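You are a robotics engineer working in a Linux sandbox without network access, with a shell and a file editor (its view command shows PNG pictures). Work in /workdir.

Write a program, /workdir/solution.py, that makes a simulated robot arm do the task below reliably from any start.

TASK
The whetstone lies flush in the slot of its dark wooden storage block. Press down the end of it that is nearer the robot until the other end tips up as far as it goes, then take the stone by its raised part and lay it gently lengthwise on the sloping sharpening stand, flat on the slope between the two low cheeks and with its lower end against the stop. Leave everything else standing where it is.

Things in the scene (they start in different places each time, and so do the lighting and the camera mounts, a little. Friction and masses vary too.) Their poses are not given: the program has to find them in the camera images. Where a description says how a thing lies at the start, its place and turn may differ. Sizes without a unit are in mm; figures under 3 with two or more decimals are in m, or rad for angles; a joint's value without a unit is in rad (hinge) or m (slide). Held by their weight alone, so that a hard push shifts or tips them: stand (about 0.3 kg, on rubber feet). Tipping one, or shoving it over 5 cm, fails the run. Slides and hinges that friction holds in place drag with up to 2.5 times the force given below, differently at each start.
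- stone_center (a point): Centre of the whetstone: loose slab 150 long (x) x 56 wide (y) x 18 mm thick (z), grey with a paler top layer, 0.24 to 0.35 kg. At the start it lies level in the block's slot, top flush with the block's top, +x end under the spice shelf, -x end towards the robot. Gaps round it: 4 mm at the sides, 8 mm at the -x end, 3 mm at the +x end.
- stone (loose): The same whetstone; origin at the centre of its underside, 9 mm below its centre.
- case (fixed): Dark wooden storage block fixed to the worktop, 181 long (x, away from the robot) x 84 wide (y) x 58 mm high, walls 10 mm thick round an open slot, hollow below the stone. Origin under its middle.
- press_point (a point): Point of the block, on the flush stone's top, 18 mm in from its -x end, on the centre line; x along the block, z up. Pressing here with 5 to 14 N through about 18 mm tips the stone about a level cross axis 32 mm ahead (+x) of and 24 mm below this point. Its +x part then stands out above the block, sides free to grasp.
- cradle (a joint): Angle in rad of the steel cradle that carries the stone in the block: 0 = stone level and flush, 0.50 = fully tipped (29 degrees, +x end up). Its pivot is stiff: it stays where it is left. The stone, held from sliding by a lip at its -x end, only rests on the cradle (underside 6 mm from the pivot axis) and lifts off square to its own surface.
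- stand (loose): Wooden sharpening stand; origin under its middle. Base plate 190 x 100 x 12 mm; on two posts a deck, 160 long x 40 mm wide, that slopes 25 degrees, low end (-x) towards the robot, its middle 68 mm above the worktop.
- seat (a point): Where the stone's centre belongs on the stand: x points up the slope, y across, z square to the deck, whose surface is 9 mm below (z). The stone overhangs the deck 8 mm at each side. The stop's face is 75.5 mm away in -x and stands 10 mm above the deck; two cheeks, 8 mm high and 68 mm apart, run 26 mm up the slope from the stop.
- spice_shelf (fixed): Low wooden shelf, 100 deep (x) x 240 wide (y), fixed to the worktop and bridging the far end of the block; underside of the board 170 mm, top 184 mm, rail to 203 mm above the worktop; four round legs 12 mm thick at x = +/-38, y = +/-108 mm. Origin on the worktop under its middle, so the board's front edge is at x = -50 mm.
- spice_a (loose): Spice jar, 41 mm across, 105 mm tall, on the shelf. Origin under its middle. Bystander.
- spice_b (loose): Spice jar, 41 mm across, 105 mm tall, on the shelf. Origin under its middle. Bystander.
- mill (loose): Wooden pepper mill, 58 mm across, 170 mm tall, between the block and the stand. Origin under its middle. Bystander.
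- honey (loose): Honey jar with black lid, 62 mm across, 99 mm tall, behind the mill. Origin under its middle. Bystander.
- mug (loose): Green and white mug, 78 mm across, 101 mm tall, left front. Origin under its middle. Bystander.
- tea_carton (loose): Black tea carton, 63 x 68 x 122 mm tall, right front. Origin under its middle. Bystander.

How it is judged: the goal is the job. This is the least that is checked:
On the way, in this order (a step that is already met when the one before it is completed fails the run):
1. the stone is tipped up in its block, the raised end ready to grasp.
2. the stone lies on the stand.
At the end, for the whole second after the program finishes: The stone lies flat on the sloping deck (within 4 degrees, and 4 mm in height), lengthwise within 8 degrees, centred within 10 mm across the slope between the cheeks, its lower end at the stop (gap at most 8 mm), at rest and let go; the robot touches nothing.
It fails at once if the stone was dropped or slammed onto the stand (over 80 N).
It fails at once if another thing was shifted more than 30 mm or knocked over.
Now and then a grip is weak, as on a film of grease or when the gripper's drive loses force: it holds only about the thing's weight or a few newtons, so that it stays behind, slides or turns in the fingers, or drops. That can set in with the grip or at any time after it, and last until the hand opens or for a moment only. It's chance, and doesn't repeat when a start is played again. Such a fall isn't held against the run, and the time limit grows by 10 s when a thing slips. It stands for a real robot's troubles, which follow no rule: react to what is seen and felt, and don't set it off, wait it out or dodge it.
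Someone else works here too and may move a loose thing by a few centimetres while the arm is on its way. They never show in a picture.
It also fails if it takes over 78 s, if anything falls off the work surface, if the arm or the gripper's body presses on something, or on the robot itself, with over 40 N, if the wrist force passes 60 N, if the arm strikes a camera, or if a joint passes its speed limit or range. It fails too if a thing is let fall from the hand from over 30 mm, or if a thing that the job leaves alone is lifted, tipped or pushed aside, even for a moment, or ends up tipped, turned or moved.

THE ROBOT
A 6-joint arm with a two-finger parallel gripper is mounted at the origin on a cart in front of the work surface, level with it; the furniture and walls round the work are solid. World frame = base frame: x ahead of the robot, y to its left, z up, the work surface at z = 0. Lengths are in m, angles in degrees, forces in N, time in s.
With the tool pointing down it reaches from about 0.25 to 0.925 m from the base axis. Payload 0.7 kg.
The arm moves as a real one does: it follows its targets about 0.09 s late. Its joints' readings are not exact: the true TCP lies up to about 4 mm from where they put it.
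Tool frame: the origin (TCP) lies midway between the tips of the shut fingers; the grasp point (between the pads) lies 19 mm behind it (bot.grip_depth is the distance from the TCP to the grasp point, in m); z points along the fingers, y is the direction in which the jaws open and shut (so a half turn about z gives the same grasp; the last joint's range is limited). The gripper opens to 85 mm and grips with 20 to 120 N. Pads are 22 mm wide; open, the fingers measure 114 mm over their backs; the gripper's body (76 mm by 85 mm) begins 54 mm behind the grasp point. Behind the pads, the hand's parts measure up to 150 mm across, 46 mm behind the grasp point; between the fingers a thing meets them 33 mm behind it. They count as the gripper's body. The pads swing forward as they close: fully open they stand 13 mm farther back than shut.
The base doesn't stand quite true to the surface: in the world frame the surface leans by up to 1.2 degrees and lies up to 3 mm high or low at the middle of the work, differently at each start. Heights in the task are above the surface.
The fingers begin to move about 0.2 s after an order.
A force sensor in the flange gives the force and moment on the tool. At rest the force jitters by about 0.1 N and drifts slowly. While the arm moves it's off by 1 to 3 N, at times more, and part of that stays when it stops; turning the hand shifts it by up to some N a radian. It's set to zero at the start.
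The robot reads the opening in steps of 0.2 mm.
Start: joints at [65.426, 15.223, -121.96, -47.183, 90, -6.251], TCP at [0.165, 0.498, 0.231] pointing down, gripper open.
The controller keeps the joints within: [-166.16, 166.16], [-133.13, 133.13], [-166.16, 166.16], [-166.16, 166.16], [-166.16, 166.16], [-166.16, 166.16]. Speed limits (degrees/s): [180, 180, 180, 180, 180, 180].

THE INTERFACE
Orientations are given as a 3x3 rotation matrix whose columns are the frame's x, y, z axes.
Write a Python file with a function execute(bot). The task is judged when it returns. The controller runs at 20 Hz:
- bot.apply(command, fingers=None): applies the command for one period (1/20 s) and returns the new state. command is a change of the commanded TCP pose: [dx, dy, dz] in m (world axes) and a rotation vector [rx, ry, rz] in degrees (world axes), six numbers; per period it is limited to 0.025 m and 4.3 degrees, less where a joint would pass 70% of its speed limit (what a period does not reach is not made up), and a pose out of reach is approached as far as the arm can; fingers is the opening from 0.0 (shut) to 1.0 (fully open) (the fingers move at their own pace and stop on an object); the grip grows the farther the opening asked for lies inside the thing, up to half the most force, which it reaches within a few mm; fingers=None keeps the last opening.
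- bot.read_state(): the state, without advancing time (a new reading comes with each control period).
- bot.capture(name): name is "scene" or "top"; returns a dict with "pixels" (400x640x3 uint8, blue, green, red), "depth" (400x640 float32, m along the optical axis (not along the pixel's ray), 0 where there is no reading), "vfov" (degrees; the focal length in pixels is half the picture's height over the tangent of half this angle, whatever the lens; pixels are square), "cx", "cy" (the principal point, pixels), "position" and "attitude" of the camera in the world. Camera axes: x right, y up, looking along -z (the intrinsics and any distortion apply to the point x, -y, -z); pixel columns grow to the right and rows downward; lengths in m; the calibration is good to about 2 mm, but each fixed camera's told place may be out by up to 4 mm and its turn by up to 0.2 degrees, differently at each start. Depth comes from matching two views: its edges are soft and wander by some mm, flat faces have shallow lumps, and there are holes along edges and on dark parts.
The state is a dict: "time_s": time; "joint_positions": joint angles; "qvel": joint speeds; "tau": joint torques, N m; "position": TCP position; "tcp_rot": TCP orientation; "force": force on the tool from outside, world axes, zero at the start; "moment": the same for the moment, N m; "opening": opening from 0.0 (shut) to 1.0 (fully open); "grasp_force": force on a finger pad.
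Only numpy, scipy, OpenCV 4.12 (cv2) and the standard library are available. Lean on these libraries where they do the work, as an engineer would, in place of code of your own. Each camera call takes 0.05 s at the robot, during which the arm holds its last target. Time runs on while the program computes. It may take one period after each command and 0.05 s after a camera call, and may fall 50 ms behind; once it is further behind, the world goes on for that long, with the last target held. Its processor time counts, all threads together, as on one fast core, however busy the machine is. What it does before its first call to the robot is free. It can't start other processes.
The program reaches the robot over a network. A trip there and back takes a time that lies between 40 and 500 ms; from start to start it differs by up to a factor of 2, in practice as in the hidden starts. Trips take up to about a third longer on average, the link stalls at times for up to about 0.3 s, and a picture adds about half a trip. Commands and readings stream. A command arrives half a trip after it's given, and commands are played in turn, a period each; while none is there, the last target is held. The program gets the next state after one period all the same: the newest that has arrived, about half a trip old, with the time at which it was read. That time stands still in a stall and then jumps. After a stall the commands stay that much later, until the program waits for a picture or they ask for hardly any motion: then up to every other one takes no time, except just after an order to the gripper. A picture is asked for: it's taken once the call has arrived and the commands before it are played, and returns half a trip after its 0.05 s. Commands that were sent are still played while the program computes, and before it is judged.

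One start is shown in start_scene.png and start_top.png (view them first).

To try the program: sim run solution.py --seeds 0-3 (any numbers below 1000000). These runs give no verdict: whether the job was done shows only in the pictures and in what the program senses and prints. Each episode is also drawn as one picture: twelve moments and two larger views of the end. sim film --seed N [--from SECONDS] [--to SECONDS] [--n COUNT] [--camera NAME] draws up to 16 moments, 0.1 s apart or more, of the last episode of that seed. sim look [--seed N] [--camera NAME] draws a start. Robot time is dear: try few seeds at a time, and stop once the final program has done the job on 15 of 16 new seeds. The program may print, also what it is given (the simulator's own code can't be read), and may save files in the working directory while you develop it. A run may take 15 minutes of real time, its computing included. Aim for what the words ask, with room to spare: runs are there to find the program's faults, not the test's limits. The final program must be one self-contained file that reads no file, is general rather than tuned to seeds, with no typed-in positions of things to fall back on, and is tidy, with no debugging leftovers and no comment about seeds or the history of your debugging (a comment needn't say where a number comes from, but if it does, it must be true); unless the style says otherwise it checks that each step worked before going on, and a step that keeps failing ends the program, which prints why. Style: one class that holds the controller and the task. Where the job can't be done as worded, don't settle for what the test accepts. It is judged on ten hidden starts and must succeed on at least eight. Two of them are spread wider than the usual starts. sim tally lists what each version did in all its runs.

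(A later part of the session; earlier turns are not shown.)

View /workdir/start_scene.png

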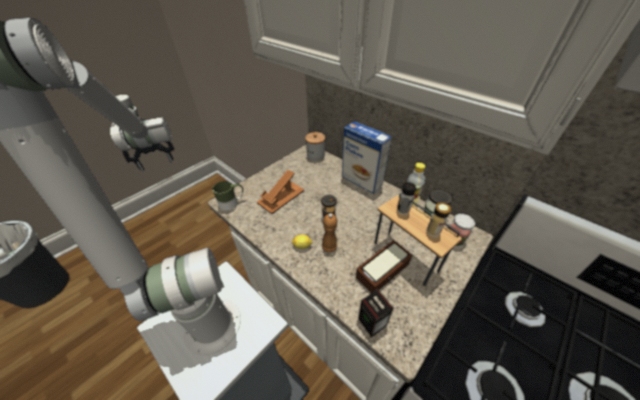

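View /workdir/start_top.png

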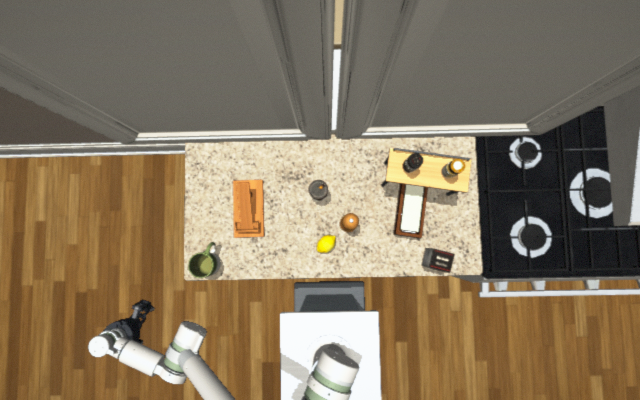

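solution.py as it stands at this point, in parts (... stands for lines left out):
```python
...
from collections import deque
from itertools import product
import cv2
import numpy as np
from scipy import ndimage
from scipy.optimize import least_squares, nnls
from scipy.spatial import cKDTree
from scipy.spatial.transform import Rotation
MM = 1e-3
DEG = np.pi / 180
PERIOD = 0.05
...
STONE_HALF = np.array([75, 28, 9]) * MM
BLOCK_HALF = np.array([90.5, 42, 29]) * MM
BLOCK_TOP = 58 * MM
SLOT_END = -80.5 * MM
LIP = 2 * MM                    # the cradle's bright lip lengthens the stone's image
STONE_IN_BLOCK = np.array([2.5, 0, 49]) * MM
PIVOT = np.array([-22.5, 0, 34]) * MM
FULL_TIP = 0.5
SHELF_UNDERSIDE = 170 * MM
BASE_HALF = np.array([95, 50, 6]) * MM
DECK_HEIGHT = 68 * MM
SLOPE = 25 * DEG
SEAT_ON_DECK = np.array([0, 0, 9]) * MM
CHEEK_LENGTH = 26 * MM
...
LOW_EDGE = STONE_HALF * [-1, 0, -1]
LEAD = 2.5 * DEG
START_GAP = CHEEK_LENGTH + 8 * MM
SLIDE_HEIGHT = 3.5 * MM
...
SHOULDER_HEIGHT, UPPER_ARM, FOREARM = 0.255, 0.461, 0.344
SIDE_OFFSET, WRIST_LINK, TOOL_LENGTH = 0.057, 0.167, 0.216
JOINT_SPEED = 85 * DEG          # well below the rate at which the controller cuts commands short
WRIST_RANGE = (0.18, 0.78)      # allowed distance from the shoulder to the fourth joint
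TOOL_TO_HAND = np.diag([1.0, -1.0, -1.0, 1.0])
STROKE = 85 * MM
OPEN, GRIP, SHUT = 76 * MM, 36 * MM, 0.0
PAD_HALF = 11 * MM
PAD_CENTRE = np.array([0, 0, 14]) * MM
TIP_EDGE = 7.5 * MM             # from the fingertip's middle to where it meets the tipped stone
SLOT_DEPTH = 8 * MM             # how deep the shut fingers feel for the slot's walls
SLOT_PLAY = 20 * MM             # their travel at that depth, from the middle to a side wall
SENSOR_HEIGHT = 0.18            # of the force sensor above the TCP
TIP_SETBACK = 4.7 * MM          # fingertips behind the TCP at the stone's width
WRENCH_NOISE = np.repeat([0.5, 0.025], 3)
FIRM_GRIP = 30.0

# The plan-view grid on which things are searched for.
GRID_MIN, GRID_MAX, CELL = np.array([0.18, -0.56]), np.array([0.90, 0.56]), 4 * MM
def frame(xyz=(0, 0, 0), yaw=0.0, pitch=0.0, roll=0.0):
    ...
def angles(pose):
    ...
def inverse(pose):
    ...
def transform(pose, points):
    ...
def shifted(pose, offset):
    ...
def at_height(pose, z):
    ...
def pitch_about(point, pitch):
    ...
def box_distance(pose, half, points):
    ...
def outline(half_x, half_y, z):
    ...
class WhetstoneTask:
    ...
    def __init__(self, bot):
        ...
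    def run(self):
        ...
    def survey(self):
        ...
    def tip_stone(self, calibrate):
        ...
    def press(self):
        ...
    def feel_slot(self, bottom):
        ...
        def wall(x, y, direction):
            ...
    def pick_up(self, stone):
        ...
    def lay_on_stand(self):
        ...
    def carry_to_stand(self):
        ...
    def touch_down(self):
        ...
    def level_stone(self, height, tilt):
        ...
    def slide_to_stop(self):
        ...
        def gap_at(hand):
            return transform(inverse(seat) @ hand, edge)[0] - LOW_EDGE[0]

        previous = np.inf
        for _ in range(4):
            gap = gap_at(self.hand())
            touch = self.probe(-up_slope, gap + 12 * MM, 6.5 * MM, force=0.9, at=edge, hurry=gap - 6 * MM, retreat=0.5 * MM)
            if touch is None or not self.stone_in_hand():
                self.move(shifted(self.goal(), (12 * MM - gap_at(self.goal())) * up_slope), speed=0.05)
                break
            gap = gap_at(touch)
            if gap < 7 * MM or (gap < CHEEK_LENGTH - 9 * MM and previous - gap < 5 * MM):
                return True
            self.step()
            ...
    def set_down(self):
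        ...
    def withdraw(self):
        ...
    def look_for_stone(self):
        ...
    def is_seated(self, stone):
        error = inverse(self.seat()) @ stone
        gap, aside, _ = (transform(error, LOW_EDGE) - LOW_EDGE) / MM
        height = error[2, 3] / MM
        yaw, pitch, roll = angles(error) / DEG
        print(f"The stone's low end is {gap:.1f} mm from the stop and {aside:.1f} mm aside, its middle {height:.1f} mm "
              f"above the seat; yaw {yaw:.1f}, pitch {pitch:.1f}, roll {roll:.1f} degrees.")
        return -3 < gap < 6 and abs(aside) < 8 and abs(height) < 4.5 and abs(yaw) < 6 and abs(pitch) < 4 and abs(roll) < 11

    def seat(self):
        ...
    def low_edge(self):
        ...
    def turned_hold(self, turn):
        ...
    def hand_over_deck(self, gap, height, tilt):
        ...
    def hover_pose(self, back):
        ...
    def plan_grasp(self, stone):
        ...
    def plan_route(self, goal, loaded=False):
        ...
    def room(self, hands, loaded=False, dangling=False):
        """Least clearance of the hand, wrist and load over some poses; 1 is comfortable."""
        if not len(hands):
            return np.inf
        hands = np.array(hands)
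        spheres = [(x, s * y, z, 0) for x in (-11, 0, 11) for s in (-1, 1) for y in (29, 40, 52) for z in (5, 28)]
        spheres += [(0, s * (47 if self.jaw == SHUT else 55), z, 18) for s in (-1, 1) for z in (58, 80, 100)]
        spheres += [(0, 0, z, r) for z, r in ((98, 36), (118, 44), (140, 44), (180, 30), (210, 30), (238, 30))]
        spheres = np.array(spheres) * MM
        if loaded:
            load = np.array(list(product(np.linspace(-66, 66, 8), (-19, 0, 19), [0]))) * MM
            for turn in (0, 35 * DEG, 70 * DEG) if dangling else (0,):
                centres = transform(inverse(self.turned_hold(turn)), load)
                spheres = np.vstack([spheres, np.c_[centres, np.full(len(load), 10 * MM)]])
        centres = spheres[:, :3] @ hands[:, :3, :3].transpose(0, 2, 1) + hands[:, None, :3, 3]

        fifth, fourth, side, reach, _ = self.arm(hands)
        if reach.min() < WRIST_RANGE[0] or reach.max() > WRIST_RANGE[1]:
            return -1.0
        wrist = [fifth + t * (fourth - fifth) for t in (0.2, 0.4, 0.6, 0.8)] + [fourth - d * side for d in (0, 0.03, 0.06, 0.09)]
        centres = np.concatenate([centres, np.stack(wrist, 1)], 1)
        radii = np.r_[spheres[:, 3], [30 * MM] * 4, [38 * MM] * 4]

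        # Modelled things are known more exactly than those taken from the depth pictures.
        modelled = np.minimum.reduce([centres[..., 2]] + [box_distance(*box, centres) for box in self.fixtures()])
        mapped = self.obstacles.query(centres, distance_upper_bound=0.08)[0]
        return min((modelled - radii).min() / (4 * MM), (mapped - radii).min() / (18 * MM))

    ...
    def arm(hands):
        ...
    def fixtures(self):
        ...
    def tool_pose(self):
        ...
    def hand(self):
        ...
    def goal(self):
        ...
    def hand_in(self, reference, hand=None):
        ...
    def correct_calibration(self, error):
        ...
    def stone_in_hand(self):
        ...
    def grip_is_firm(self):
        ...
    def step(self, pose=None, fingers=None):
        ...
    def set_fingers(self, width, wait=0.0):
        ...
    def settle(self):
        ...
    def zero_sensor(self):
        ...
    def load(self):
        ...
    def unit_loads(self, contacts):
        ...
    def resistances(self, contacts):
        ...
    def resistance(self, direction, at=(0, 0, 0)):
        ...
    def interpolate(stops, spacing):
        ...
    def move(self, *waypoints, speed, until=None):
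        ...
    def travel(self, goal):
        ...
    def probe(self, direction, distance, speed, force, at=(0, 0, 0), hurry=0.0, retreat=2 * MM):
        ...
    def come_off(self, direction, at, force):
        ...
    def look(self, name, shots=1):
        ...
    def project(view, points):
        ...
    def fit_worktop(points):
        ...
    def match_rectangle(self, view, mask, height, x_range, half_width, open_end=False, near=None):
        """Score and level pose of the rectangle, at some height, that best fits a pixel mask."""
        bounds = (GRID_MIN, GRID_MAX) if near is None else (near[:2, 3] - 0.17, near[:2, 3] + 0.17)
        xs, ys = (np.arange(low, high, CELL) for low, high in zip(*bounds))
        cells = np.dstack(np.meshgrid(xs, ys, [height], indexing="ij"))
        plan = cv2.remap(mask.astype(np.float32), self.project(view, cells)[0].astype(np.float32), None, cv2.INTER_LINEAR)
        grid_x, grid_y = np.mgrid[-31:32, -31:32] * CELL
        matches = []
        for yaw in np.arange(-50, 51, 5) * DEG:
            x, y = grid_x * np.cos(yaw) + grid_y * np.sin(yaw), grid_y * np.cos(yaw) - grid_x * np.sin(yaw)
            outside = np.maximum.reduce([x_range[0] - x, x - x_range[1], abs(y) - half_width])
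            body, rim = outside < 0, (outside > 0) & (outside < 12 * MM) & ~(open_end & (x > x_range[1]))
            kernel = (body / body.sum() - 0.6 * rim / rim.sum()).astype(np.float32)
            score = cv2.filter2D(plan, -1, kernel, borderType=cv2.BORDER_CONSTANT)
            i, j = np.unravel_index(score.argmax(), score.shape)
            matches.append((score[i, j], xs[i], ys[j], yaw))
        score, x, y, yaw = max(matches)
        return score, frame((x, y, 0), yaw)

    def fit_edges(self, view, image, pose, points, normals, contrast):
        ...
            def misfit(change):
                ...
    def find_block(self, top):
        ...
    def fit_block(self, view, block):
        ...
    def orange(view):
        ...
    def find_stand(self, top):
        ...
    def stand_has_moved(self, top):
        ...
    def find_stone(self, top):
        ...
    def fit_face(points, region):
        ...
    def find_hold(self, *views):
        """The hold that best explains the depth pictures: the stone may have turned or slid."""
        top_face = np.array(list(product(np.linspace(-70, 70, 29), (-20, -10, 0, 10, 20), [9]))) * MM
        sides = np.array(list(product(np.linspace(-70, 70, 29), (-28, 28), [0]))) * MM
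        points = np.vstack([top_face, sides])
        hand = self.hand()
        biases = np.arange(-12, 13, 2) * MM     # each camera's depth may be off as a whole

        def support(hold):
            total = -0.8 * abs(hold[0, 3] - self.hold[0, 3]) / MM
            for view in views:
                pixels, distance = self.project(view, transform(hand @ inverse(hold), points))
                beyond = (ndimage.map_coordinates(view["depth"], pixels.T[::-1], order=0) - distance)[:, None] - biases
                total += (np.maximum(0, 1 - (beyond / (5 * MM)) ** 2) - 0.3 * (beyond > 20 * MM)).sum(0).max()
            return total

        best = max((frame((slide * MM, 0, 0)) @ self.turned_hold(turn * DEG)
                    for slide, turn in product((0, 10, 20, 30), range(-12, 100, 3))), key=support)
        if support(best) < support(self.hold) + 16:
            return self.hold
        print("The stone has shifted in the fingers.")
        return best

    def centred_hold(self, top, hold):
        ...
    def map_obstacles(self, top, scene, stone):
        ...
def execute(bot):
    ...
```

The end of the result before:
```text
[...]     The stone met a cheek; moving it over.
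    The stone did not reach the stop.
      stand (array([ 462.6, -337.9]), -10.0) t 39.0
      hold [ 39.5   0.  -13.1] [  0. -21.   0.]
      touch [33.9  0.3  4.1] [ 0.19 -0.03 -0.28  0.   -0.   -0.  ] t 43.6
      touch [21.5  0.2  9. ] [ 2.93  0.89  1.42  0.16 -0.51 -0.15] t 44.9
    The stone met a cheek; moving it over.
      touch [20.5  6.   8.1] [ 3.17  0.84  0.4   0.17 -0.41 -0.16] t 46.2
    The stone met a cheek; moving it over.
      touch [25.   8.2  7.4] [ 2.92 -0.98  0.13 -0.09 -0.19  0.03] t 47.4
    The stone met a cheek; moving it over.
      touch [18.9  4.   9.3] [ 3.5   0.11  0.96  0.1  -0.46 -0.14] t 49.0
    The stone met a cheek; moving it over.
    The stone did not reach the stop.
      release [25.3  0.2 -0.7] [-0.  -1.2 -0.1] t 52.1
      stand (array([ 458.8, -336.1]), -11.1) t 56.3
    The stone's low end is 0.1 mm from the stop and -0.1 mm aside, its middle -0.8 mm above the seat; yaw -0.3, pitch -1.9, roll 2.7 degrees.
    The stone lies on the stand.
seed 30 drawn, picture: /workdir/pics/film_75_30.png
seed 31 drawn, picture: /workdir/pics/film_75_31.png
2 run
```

```bash
cd /workdir && cat > p.py <<'E'
exec(open('ed.py').read())
rep('''            if gap < 7 * MM or (gap < CHEEK_LENGTH - 9 * MM and previous - gap < 5 * MM):
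                return True
''','''            # Met twice at the same place, it is the stop: the stone has slid out between the pads.
            if gap < 7 * MM or abs(previous - gap) < 4 * MM:
                return True
''')
save()
E
python3 p.py; awk 'length>120{print FILENAME": "FNR": "length}' solution.py; python3 -m pyflakes solution.py 2>&1 | head; for c in $(grep -oE '^[A-Z_, ]+ =' solution.py | tr -d '=,' ); do n=$(grep -c "\b$c\b" solution.py); [ $n -lt 2 ] && echo unused $c; done; for f in $(grep -oP 'def \K\w+' solution.py); do n=$(grep -c "\b$f\b" solution.py); [ $n -lt 2 ] && echo unusedf $f; done
```

```text
solution.py: 386: 124
solution.py: 455: 123
solution.py: 543: 129
solution.py: 762: 122
unusedf __init__
unusedf execute
```

```bash
cd /workdir && cat > p.py <<'E'
exec(open('ed.py').read())
rep('''force=0.9, at=edge, hurry=gap - 6 * MM, retreat=0.5 * MM)''','''force=0.9, at=edge,
                               hurry=gap - 6 * MM, retreat=0.5 * MM)''')
rep('''        return -3 < gap < 6 and abs(aside) < 8 and abs(height) < 4.5 and abs(yaw) < 6 and abs(pitch) < 4 and abs(roll) < 11
''','''        in_place = -3 < gap < 6 and abs(aside) < 8 and abs(height) < 4.5
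        return in_place and abs(yaw) < 6 and abs(pitch) < 4 and abs(roll) < 11
''')
rep('''        wrist = [fifth + t * (fourth - fifth) for t in (0.2, 0.4, 0.6, 0.8)] + [fourth - d * side for d in (0, 0.03, 0.06, 0.09)]
''','''        wrist = [fifth + t * (fourth - fifth) for t in (0.2, 0.4, 0.6, 0.8)]
        wrist += [fourth - d * side for d in (0, 0.03, 0.06, 0.09)]
''')
rep('''        plan = cv2.remap(mask.astype(np.float32), self.project(view, cells)[0].astype(np.float32), None, cv2.INTER_LINEAR)
''','''        pixels = self.project(view, cells)[0].astype(np.float32)
        plan = cv2.remap(mask.astype(np.float32), pixels, None, cv2.INTER_LINEAR)
''')
rep("max((frame((slide * MM, 0, 0)) @","max((frame((slide * MM, 0, 0)) @")
rep("SLOT_PLAY = 20 * MM             # their travel at that depth, from the middle to a side wall","SLOT_PLAY = 20 * MM             # their travel at that depth, from the middle to a side wall")
save()
E
python3 p.py; sed -n 283,430p solution.py; sim run solution.py --seeds 100-107
```

```text
            self.probe(np.array([0, 0, -1.0]), self.goal()[2, 3] - grasp[2, 3], 25 * MM, force=4.0)
        return False

    def lay_on_stand(self):
        """Carry the stone over and lay it down; it is let go only where the deck was felt."""
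        for last_try in (False, True):
            if not self.carry_to_stand():
                return
            if self.touch_down() and (self.slide_to_stop() or (last_try and self.stone_in_hand())):
                self.set_down()
                return
            self.move(shifted(self.goal(), [0, 0, 50 * MM]), speed=0.1)
        if self.stone_in_hand():
            raise RuntimeError("the stone could not be brought down onto the deck")

    def carry_to_stand(self):
        """Bring the stone just above the deck, wherever that is by now; False if it was lost."""
        doubted, back = False, 30 * MM
        for _ in range(5):
            arrived = self.stone_in_hand() and self.move(*self.plan_route(self.hover_pose(back), loaded=True),
                                                         speed=0.25, until=lambda: not self.stone_in_hand())
            self.settle()
            if not self.stone_in_hand():
                print("The stone slipped out of the hand.")
                return False
            if not arrived:
                continue
            scene, top = self.look("scene"), self.look("top")
            stand = self.find_stand(top)
            if stand is None:
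                back += 30 * MM
                continue
            confirmed = doubted and np.linalg.norm((stand - self.stand)[:3, 3]) < 4 * MM
            self.stand = stand
            self.hold = self.centred_hold(top, self.find_hold(top, scene))

            # A dangling stone lands as it hangs, and is levelled only after that.
            tilt = np.clip(angles(self.hand() @ inverse(self.hold))[1] - SLOPE - 8 * DEG, LEAD, 35 * DEG)
            near = self.hand_over_deck(START_GAP, 24 * MM, tilt)
            self.zero_sensor()
            if not self.move(shifted(near, [0, 0, 20 * MM]), near, speed=0.11,
                             until=lambda: np.linalg.norm(self.load()[:3]) > 5 or not self.stone_in_hand()):
                print("The stone slipped or met the stand early; backing off.")
                self.move(shifted(self.goal(), [0, 0, 40 * MM]), speed=0.15)
                continue
            if confirmed or not self.stand_has_moved(self.look("top")):
                return True
            print("The stand seems to have moved; looking again.")
            doubted = True
        raise RuntimeError("the stand cannot be found at rest")

    def touch_down(self):
        """Feel the deck above the cheeks with the stone's low edge, and hover just over it."""
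        seat = self.seat()
        for attempt in range(3):
            tilt = angles(inverse(seat) @ self.goal() @ inverse(self.hold))[1]
            clearance = transform(inverse(seat) @ self.goal(), self.low_edge())[2] - LOW_EDGE[2]
            touch = self.probe(-seat[:3, 2], clearance + 14 * MM, 8 * MM, force=1.5, at=self.low_edge(),
                               hurry=clearance - 9 * MM, retreat=SLIDE_HEIGHT)
            if touch is None or not self.stone_in_hand():
                break
            height = transform(inverse(seat) @ touch, self.low_edge())[2] - LOW_EDGE[2]
            if height > 7 * MM and attempt < 2:
                print("An early touch: the stone has shifted in the fingers.")
                excess, height = height - 2 * MM, 2 * MM
                if tilt > 20 * DEG:
                    self.hold = shifted(self.hold, [excess / np.sin(tilt), 0, 0])
                else:
                    turn = np.arcsin(min(1, excess / (self.hold[0, 3] - LOW_EDGE[0])))
                    self.hold, tilt = self.turned_hold(turn), tilt + turn
            if tilt < LEAD + 1 * DEG:
                return True
            self.level_stone(height, tilt)
        print("The stone did not meet the deck.")
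        return False

    def level_stone(self, height, tilt):
        """Turn the stone about its low edge; if it has swung far, the deck turns it back between the pads."""
        lean = np.arctan2(-self.hold[2, 0], self.hold[0, 0])
        swing = lean - 15 * DEG if lean > 35 * DEG else 0.0
        steps, poses = 8, [self.hand_over_deck(START_GAP, height, tilt)]
        for remaining in np.linspace(tilt, LEAD, steps + 1)[1:]:
            self.hold = self.turned_hold(-swing / steps)
            poses.append(self.hand_over_deck(START_GAP, height, remaining))
        if self.room(poses) < 0:
            raise RuntimeError("there is no room to level the stone on the stand")
        self.move(*poses, speed=0.05)
        self.move(self.hand_over_deck(START_GAP, height + (24 if swing else 8) * MM, LEAD), speed=0.08)

    def slide_to_stop(self):
        """Move the stone down the slope, between the cheeks; False if the stop was not felt."""
        seat = self.seat()
        up_slope, across, normal = seat[:3, :3].T
        edge, sideways = self.low_edge(), np.array([0, STONE_HALF[1], 0])
        contacts = [(-up_slope, edge + sideways), (-up_slope, edge - sideways),
                    (across, edge), (-across, edge), (-normal, edge)]

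        def gap_at(hand):
            return transform(inverse(seat) @ hand, edge)[0] - LOW_EDGE[0]

        previous = np.inf
        for _ in range(4):
            gap = gap_at(self.hand())
            touch = self.probe(-up_slope, gap + 12 * MM, 6.5 * MM, force=0.9, at=edge,
                               hurry=gap - 6 * MM, retreat=0.5 * MM)
            if touch is None or not self.stone_in_hand():
                self.move(shifted(self.goal(), (12 * MM - gap_at(self.goal())) * up_slope), speed=0.05)
                break
            gap = gap_at(touch)
            # Met twice at the same place, it is the stop: the stone has slid out between the pads.
            if gap < 7 * MM or abs(previous - gap) < 4 * MM:
                return True
            self.step()
            left, right = self.resistances(contacts)[:2]
            if gap > CHEEK_LENGTH - 12 * MM and abs(left - right) > 1.0:
                print("The stone met a cheek; moving it over.")
                dodge = np.copysign(4 * MM, right - left) * across
            else:
                dodge = 0.7 * MM * normal       # it may only have brushed the deck
            self.move(shifted(self.goal(), 5 * MM * up_slope + dodge), speed=0.05)
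            previous = gap
        print("The stone did not reach the stop.")
        return False

    def set_down(self):
        """Lower both ends of the stone, each until it rests on the deck."""
        up_slope, _, normal = self.seat()[:3, :3].T
        high_edge = transform(inverse(self.hold), STONE_HALF * [1, 0, -1])
        contacts = [(-normal, self.low_edge()), (-normal, high_edge), (-up_slope, self.low_edge())]
        start = self.goal() @ inverse(self.hold)
        limit = np.array([9, 22]) * MM
        lowered, resting = np.zeros(2), np.zeros(2, bool)
        recent = deque(maxlen=4)
        for _ in range(120):
            nearly_flat = lowered[1] - lowered[0] > LEAD * STONE_HALF[0]
            speed = np.array([4, 4 if nearly_flat else 9]) * MM
            recent.append(self.resistances(contacts)[:2])
            landing = ~resting & (recent[-1] > 1.8)
            lowered -= landing * speed * 0.12       # the arm lags behind its target
            resting = (resting | landing) & (np.max(recent, 0) > 1.2)
            settled = (resting & (np.min(recent, 0) > 0.8)) | (lowered >= limit)
            if settled.all() or (resting.all() and recent[-1].sum() > 7):
                break
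            if not self.stale_periods:
                lowered = np.minimum(lowered + ~resting * speed * PERIOD, limit)
            pitch = (lowered[0] - lowered[1]) / (2 * STONE_HALF[0])
            self.step(shifted(start, -lowered[0] * normal) @ pitch_about(LOW_EDGE, pitch) @ self.hold)
        # Lying flat, the stone makes a stiff contact: take back the travel that is still under way.
seed 100: ran (33.31 s, 0.48 s of it while the program computed)
  peaks (forces smoothed over 0.04 s; joint_speed as a share of its limit): {'wrist_N': 30.92, 'joint_speed': 0.43}
  printed:
    Tipped the stone by 30 degrees.
    The stone's low end is 0.6 mm from the stop and -0.4 mm aside, its middle -0.7 mm above the seat; yaw -0.1, pitch -1.5, roll -1.4 degrees.
    The stone lies on the stand.
seed 101: ran (36.03 s, 0.99 s of it while the program computed)
  peaks (forces smoothed over 0.04 s; joint_speed as a share of its limit): {'wrist_N': 34.24, 'joint_speed': 0.33}
  printed:
    Tipped the stone by 31 degrees.
    The stone's low end is 0.9 mm from the stop and 1.1 mm aside, its middle -0.1 mm above the seat; yaw 0.3, pitch -0.1, roll 2.4 degrees.
    The stone lies on the stand.
seed 102: ran (34.64 s, 0.79 s of it while the program computed)
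  peaks (forces smoothed over 0.04 s; joint_speed as a share of its limit): {'wrist_N': 29.19, 'joint_speed': 0.44}; upsets: ['stand was moved 26 mm at 20.1 s']
  printed:
    Tipped the stone by 30 degrees.
    The stone's low end is 2.5 mm from the stop and 1.0 mm aside, its middle 1.6 mm above the seat; yaw 0.0, pitch -0.4, roll 1.6 degrees.
    The stone lies on the stand.
seed 103: ran (38.9 s, 1.39 s of it while the program computed)
  peaks (forces smoothed over 0.04 s; joint_speed as a share of its limit): {'wrist_N': 42.24, 'joint_speed': 0.38}; upsets: ['stand was moved 18 mm at 22.0 s']
  printed:
    Tipped the stone by 31 degrees.
    The stone has shifted in the fingers.
    The stone's low end is 1.4 mm from the stop and -0.7 mm aside, its middle 0.4 mm above the seat; yaw 0.6, pitch 0.5, roll -1.1 degrees.
    The stone lies on the stand.
seed 104: ran (33.7 s, 0.61 s of it while the program computed)
  peaks (forces smoothed over 0.04 s; joint_speed as a share of its limit): {'wrist_N': 23.29, 'joint_speed': 0.34}
  printed:
    Tipped the stone by 30 degrees.
    The stone's low end is 0.5 mm from the stop and 0.6 mm aside, its middle -1.6 mm above the seat; yaw 0.0, pitch -0.3, roll -1.9 degrees.
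    The stone lies on the stand.
seed 105: ran (34.58 s, 0.36 s of it while the program computed)
  peaks (forces smoothed over 0.04 s; joint_speed as a share of its limit): {'wrist_N': 27.95, 'joint_speed': 0.43}; upsets: ['stand was moved 29 mm at 2.2 s']
  printed:
    Tipped the stone by 30 degrees.
    The stone's low end is 2.0 mm from the stop and 1.9 mm aside, its middle 0.4 mm above the seat; yaw -0.3, pitch 0.7, roll 3.5 degrees.
    The stone lies on the stand.
seed 106: ran (35.43 s, 0.81 s of it while the program computed)
  peaks (forces smoothed over 0.04 s; joint_speed as a share of its limit): {'wrist_N': 35.31, 'joint_speed': 0.34}
  printed:
    Tipped the stone by 31 degrees.
    The stone's low end is 1.1 mm from the stop and -0.2 mm aside, its middle 1.3 mm above the seat; yaw 0.3, pitch -0.3, roll -1.5 degrees.
    The stone lies on the stand.
seed 107: ran (34.28 s, 0.71 s of it while the program computed)
  peaks (forces smoothed over 0.04 s; joint_speed as a share of its limit): {'wrist_N': 34.64, 'joint_speed': 0.34}
  printed:
    Tipped the stone by 31 degrees.
    The stone's low end is 1.7 mm from the stop and 2.7 mm aside, its middle 0.7 mm above the seat; yaw -0.4, pitch 1.4, roll 1.9 degrees.
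    The stone lies on the stand.
seed 100 drawn, picture: /workdir/pics/film_83_100.png
seed 101 drawn, picture: /workdir/pics/film_83_101.png
seed 102 drawn, picture: /workdir/pics/film_83_102.png
seed 103 drawn, picture: /workdir/pics/film_83_103.png
seed 104 drawn, picture: /workdir/pics/film_83_104.png
seed 105 drawn, picture: /workdir/pics/film_83_105.png
seed 106 drawn, picture: /workdir/pics/film_83_106.png
seed 107 drawn, picture: /workdir/pics/film_83_107.png
8 run
```

```bash
cd /workdir && sim run solution.py --seeds 108-115; sim tally | tail -3
```

```text
seed 108: ran (33.9 s, 0.51 s of it while the program computed)
  peaks (forces smoothed over 0.04 s; joint_speed as a share of its limit): {'wrist_N': 23.27, 'joint_speed': 0.41}; upsets: ['stand was moved 27 mm at 19.8 s']
  printed:
    Tipped the stone by 30 degrees.
    The stone has shifted in the fingers.
    The stone's low end is 0.7 mm from the stop and 1.0 mm aside, its middle -0.2 mm above the seat; yaw -0.1, pitch -0.9, roll 5.3 degrees.
    The stone lies on the stand.
seed 109: ran (35.01 s, 0.92 s of it while the program computed)
  peaks (forces smoothed over 0.04 s; joint_speed as a share of its limit): {'wrist_N': 31.54, 'joint_speed': 0.45}
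  printed:
    Tipped the stone by 30 degrees.
    The stone's low end is 2.0 mm from the stop and -1.5 mm aside, its middle 0.2 mm above the seat; yaw 1.1, pitch 0.4, roll -1.0 degrees.
    The stone lies on the stand.
seed 110: ran (33.24 s, 0.72 s of it while the program computed)
  peaks (forces smoothed over 0.04 s; joint_speed as a share of its limit): {'wrist_N': 28.51, 'joint_speed': 0.33}
  printed:
    Tipped the stone by 31 degrees.
    The stone's low end is 2.7 mm from the stop and -2.1 mm aside, its middle 2.2 mm above the seat; yaw 0.5, pitch 0.1, roll -4.2 degrees.
    The stone lies on the stand.
seed 111: ran (36.61 s, 0.74 s of it while the program computed)
  peaks (forces smoothed over 0.04 s; joint_speed as a share of its limit): {'wrist_N': 24.86, 'joint_speed': 0.33}
  printed:
    Tipped the stone by 30 degrees.
    The stone's low end is 0.5 mm from the stop and -0.9 mm aside, its middle 0.0 mm above the seat; yaw -0.2, pitch 0.6, roll 0.6 degrees.
    The stone lies on the stand.
seed 112: ran (35.41 s, 0.53 s of it while the program computed)
  peaks (forces smoothed over 0.04 s; joint_speed as a share of its limit): {'wrist_N': 29.23, 'joint_speed': 0.34}
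  printed:
    Tipped the stone by 30 degrees.
    The stone's low end is 1.4 mm from the stop and 0.6 mm aside, its middle 0.6 mm above the seat; yaw -0.1, pitch -1.1, roll -0.4 degrees.
    The stone lies on the stand.
seed 113: ran (35.33 s, 0.61 s of it while the program computed)
  peaks (forces smoothed over 0.04 s; joint_speed as a share of its limit): {'wrist_N': 37.28, 'joint_speed': 0.3}
  printed:
    Tipped the stone by 31 degrees.
    The stone's low end is 1.4 mm from the stop and -1.4 mm aside, its middle 0.8 mm above the seat; yaw -0.1, pitch -0.4, roll -3.3 degrees.
    The stone lies on the stand.
seed 114: ran (35.93 s, 0.77 s of it while the program computed)
  peaks (forces smoothed over 0.04 s; joint_speed as a share of its limit): {'wrist_N': 25.7, 'joint_speed': 0.42}
  printed:
    Tipped the stone by 30 degrees.
    The stone slipped or met the stand early; backing off.
    The stone has shifted in the fingers.
    The stone's low end is 1.4 mm from the stop and 0.4 mm aside, its middle 1.4 mm above the seat; yaw 0.1, pitch -1.0, roll -0.0 degrees.
    The stone lies on the stand.
seed 115: ran (34.45 s, 0.54 s of it while the program computed)
  peaks (forces smoothed over 0.04 s; joint_speed as a share of its limit): {'wrist_N': 25.17, 'joint_speed': 0.36}
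  printed:
    Tipped the stone by 30 degrees.
    The stone's low end is 1.3 mm from the stop and 1.2 mm aside, its middle 1.0 mm above the seat; yaw 0.3, pitch -1.6, roll 4.6 degrees.
    The stone lies on the stand.
seed 108 drawn, picture: /workdir/pics/film_91_108.png
seed 109 drawn, picture: /workdir/pics/film_91_109.png
seed 110 drawn, picture: /workdir/pics/film_91_110.png
seed 111 drawn, picture: /workdir/pics/film_91_111.png
seed 112 drawn, picture: /workdir/pics/film_91_112.png
seed 113 drawn, picture: /workdir/pics/film_91_113.png
seed 114 drawn, picture: /workdir/pics/film_91_114.png
seed 115 drawn, picture: /workdir/pics/film_91_115.png
8 run
version 17, dev.py: 2 runs, on seeds 30-31; peak wrist force 35 N, highest fall 0 mm, largest shift of a thing to be left alone 1 mm
version 18, dev.py: 2 runs, on seeds 30-31; peak wrist force 35 N, highest fall 0 mm, largest shift of a thing to be left alone 1 mm
version 19, solution.py as it stands: 16 runs, on seeds 100-115; peak wrist force 42 N, highest fall 0 mm, largest shift of a thing to be left alone 1 mm
```

```bash
cd /workdir && python3 - <<'E'
import cv2,glob,numpy as np
ims=[cv2.imread(glob.glob('pics/film_*_%d.png'%s)[0]) for s in range(100,116)]
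print(ims[0].shape)
E
```

View /workdir/pics/film_91_114.png

```text
(1125, 1200, 3)
```

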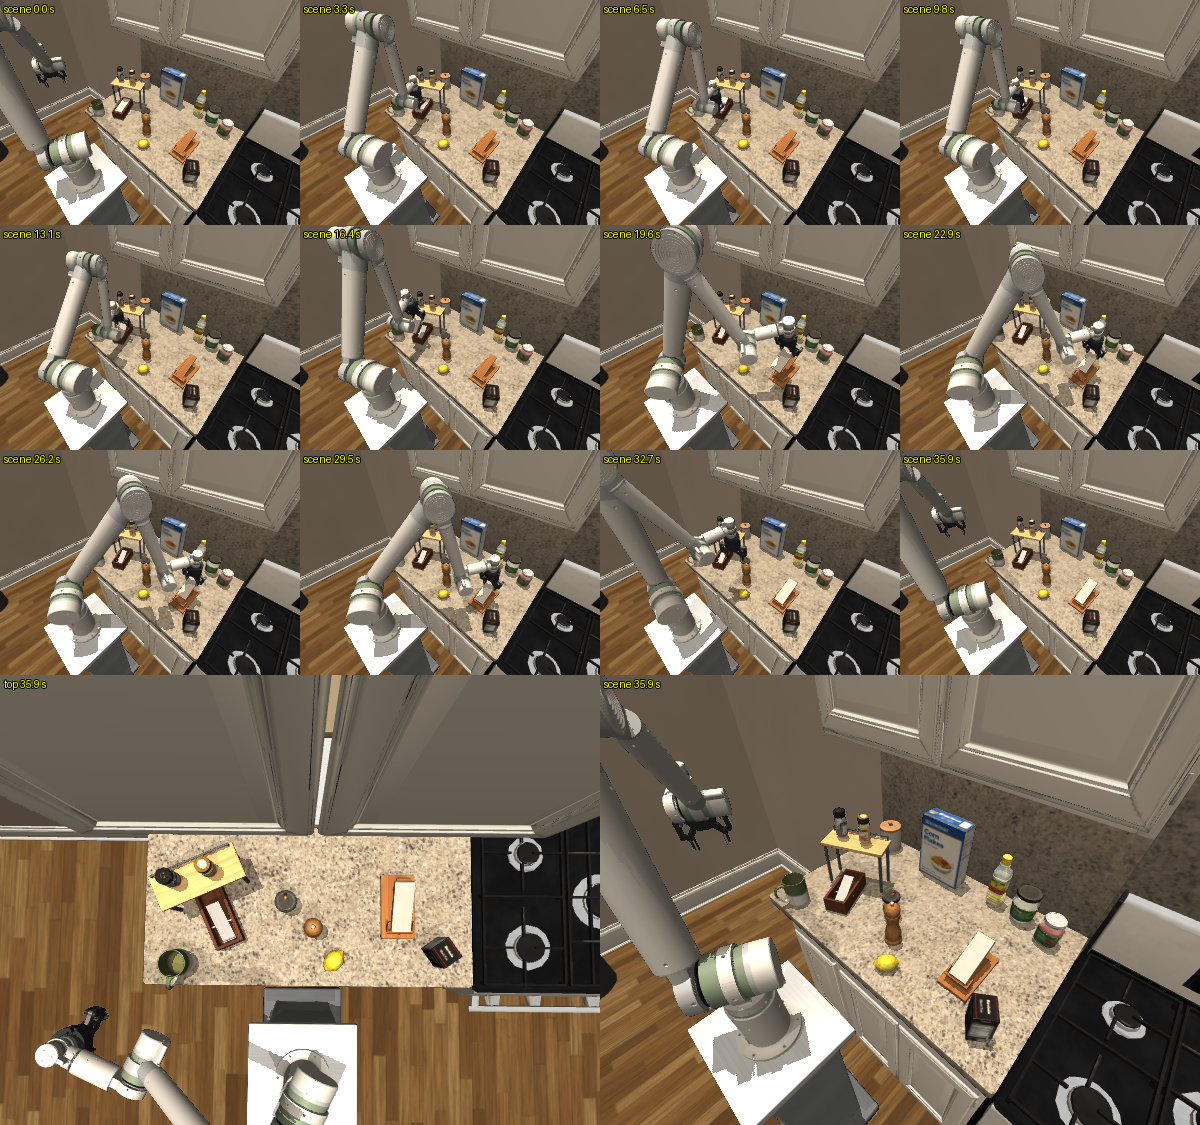

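```bash
cd /workdir && python3 - <<'E'
import cv2,glob,numpy as np
for n,r in enumerate((range(100,108),range(108,116))):
    t=[]
    for s in r:
        im=cv2.imread(glob.glob('pics/film_*_%d.png'%s)[0])
        a=np.hstack([im[810:1030,130:490],im[800:1080,750:1110][:220+60][::1][30:250]])
        a=cv2.resize(a,None,fx=1.3,fy=1.3,interpolation=cv2.INTER_CUBIC);cv2.putText(a,str(s),(5,20),0,.7,(0,255,255),2);t.append(a)
    cv2.imwrite('ends%d.png'%n,np.vstack([np.hstack(t[i:i+2]) for i in range(0,8,2)]))
E
```

View /workdir/ends0.png

View /workdir/ends1.png

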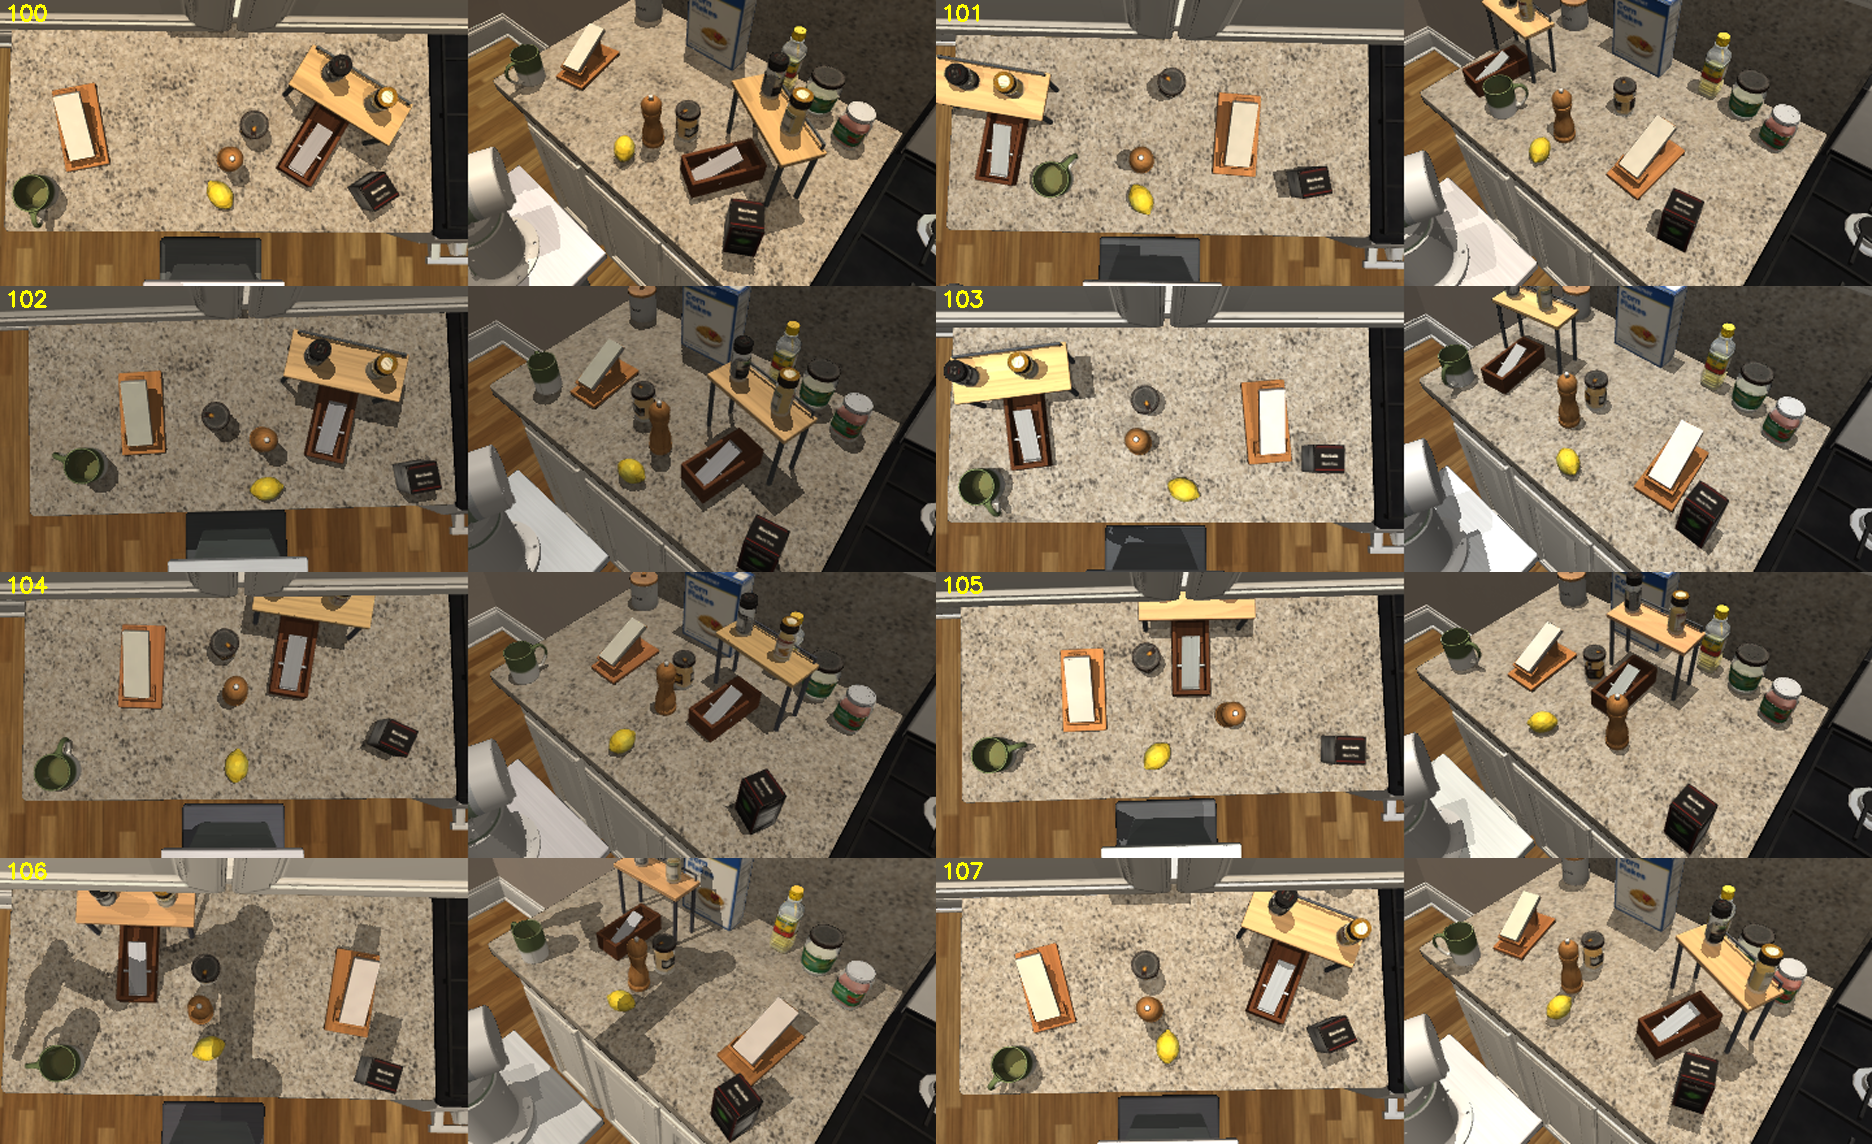

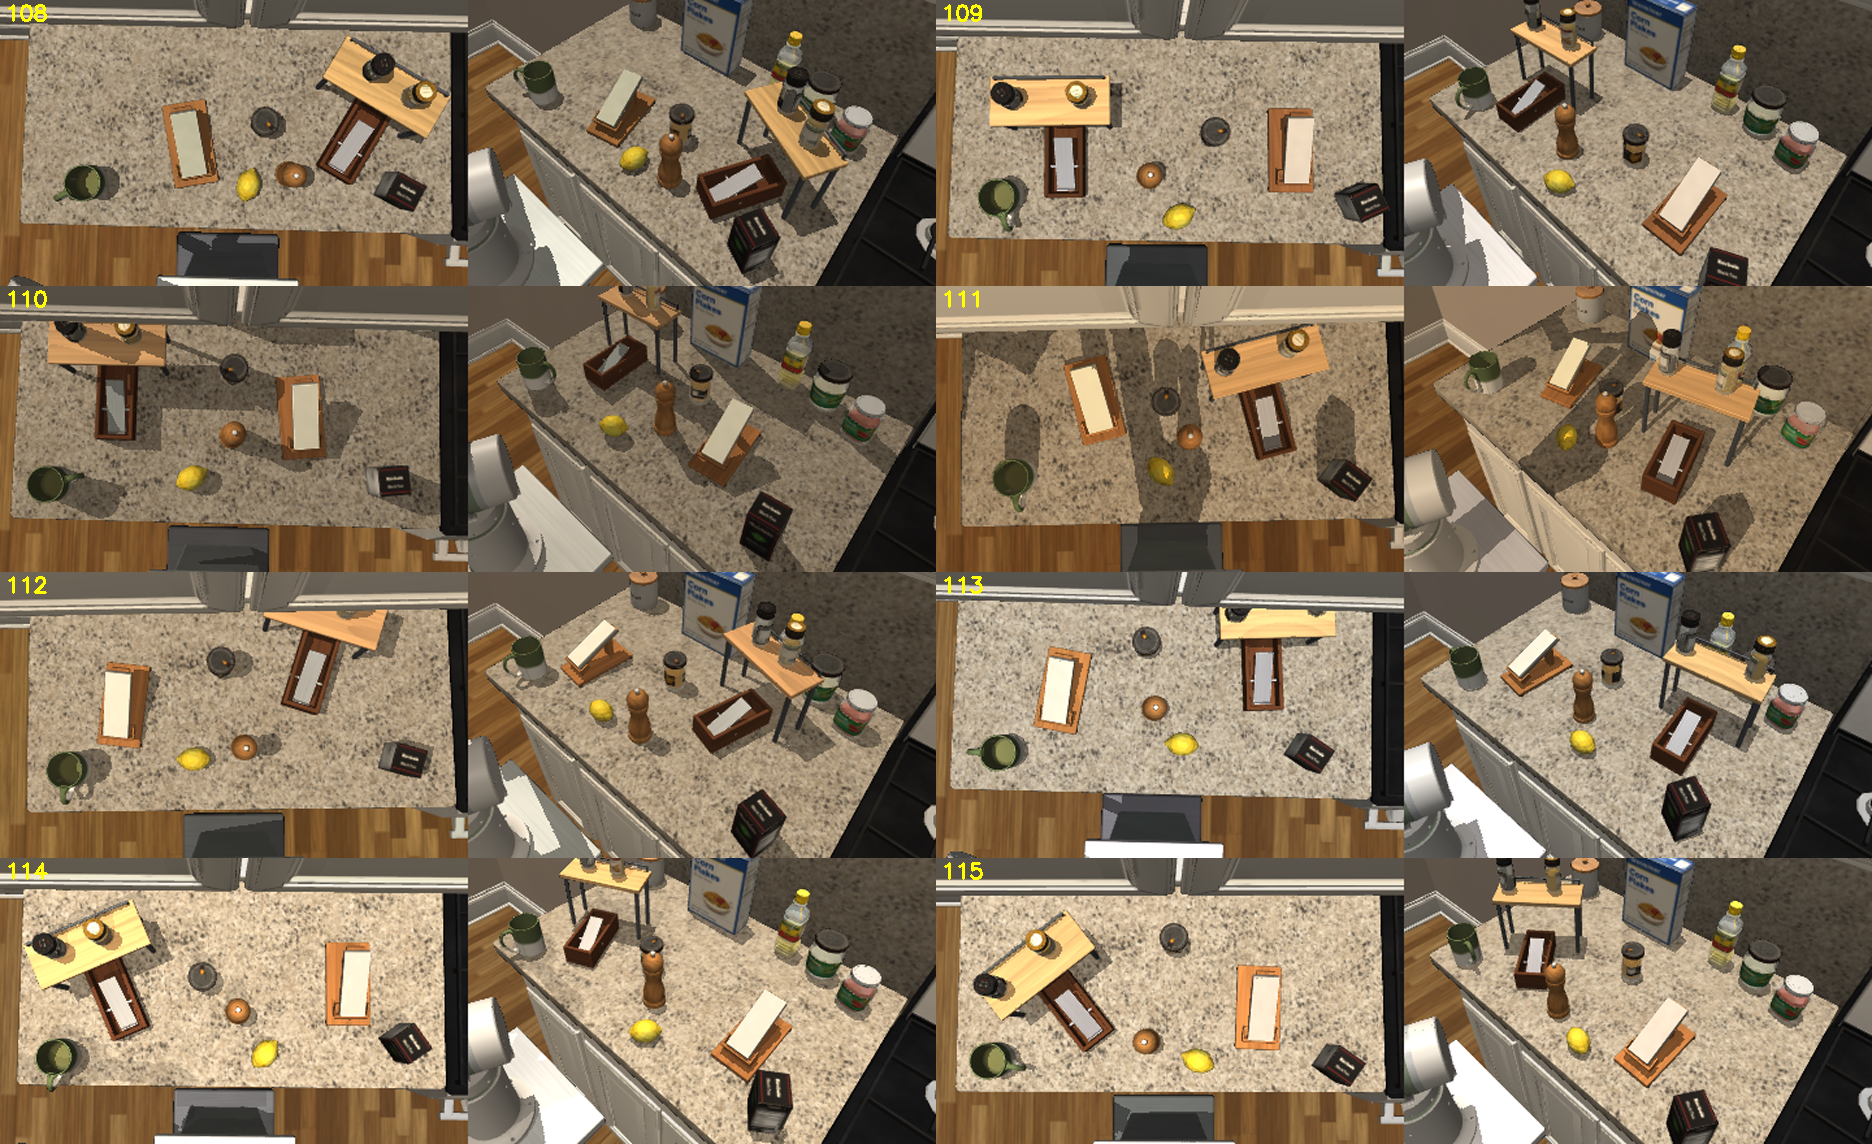

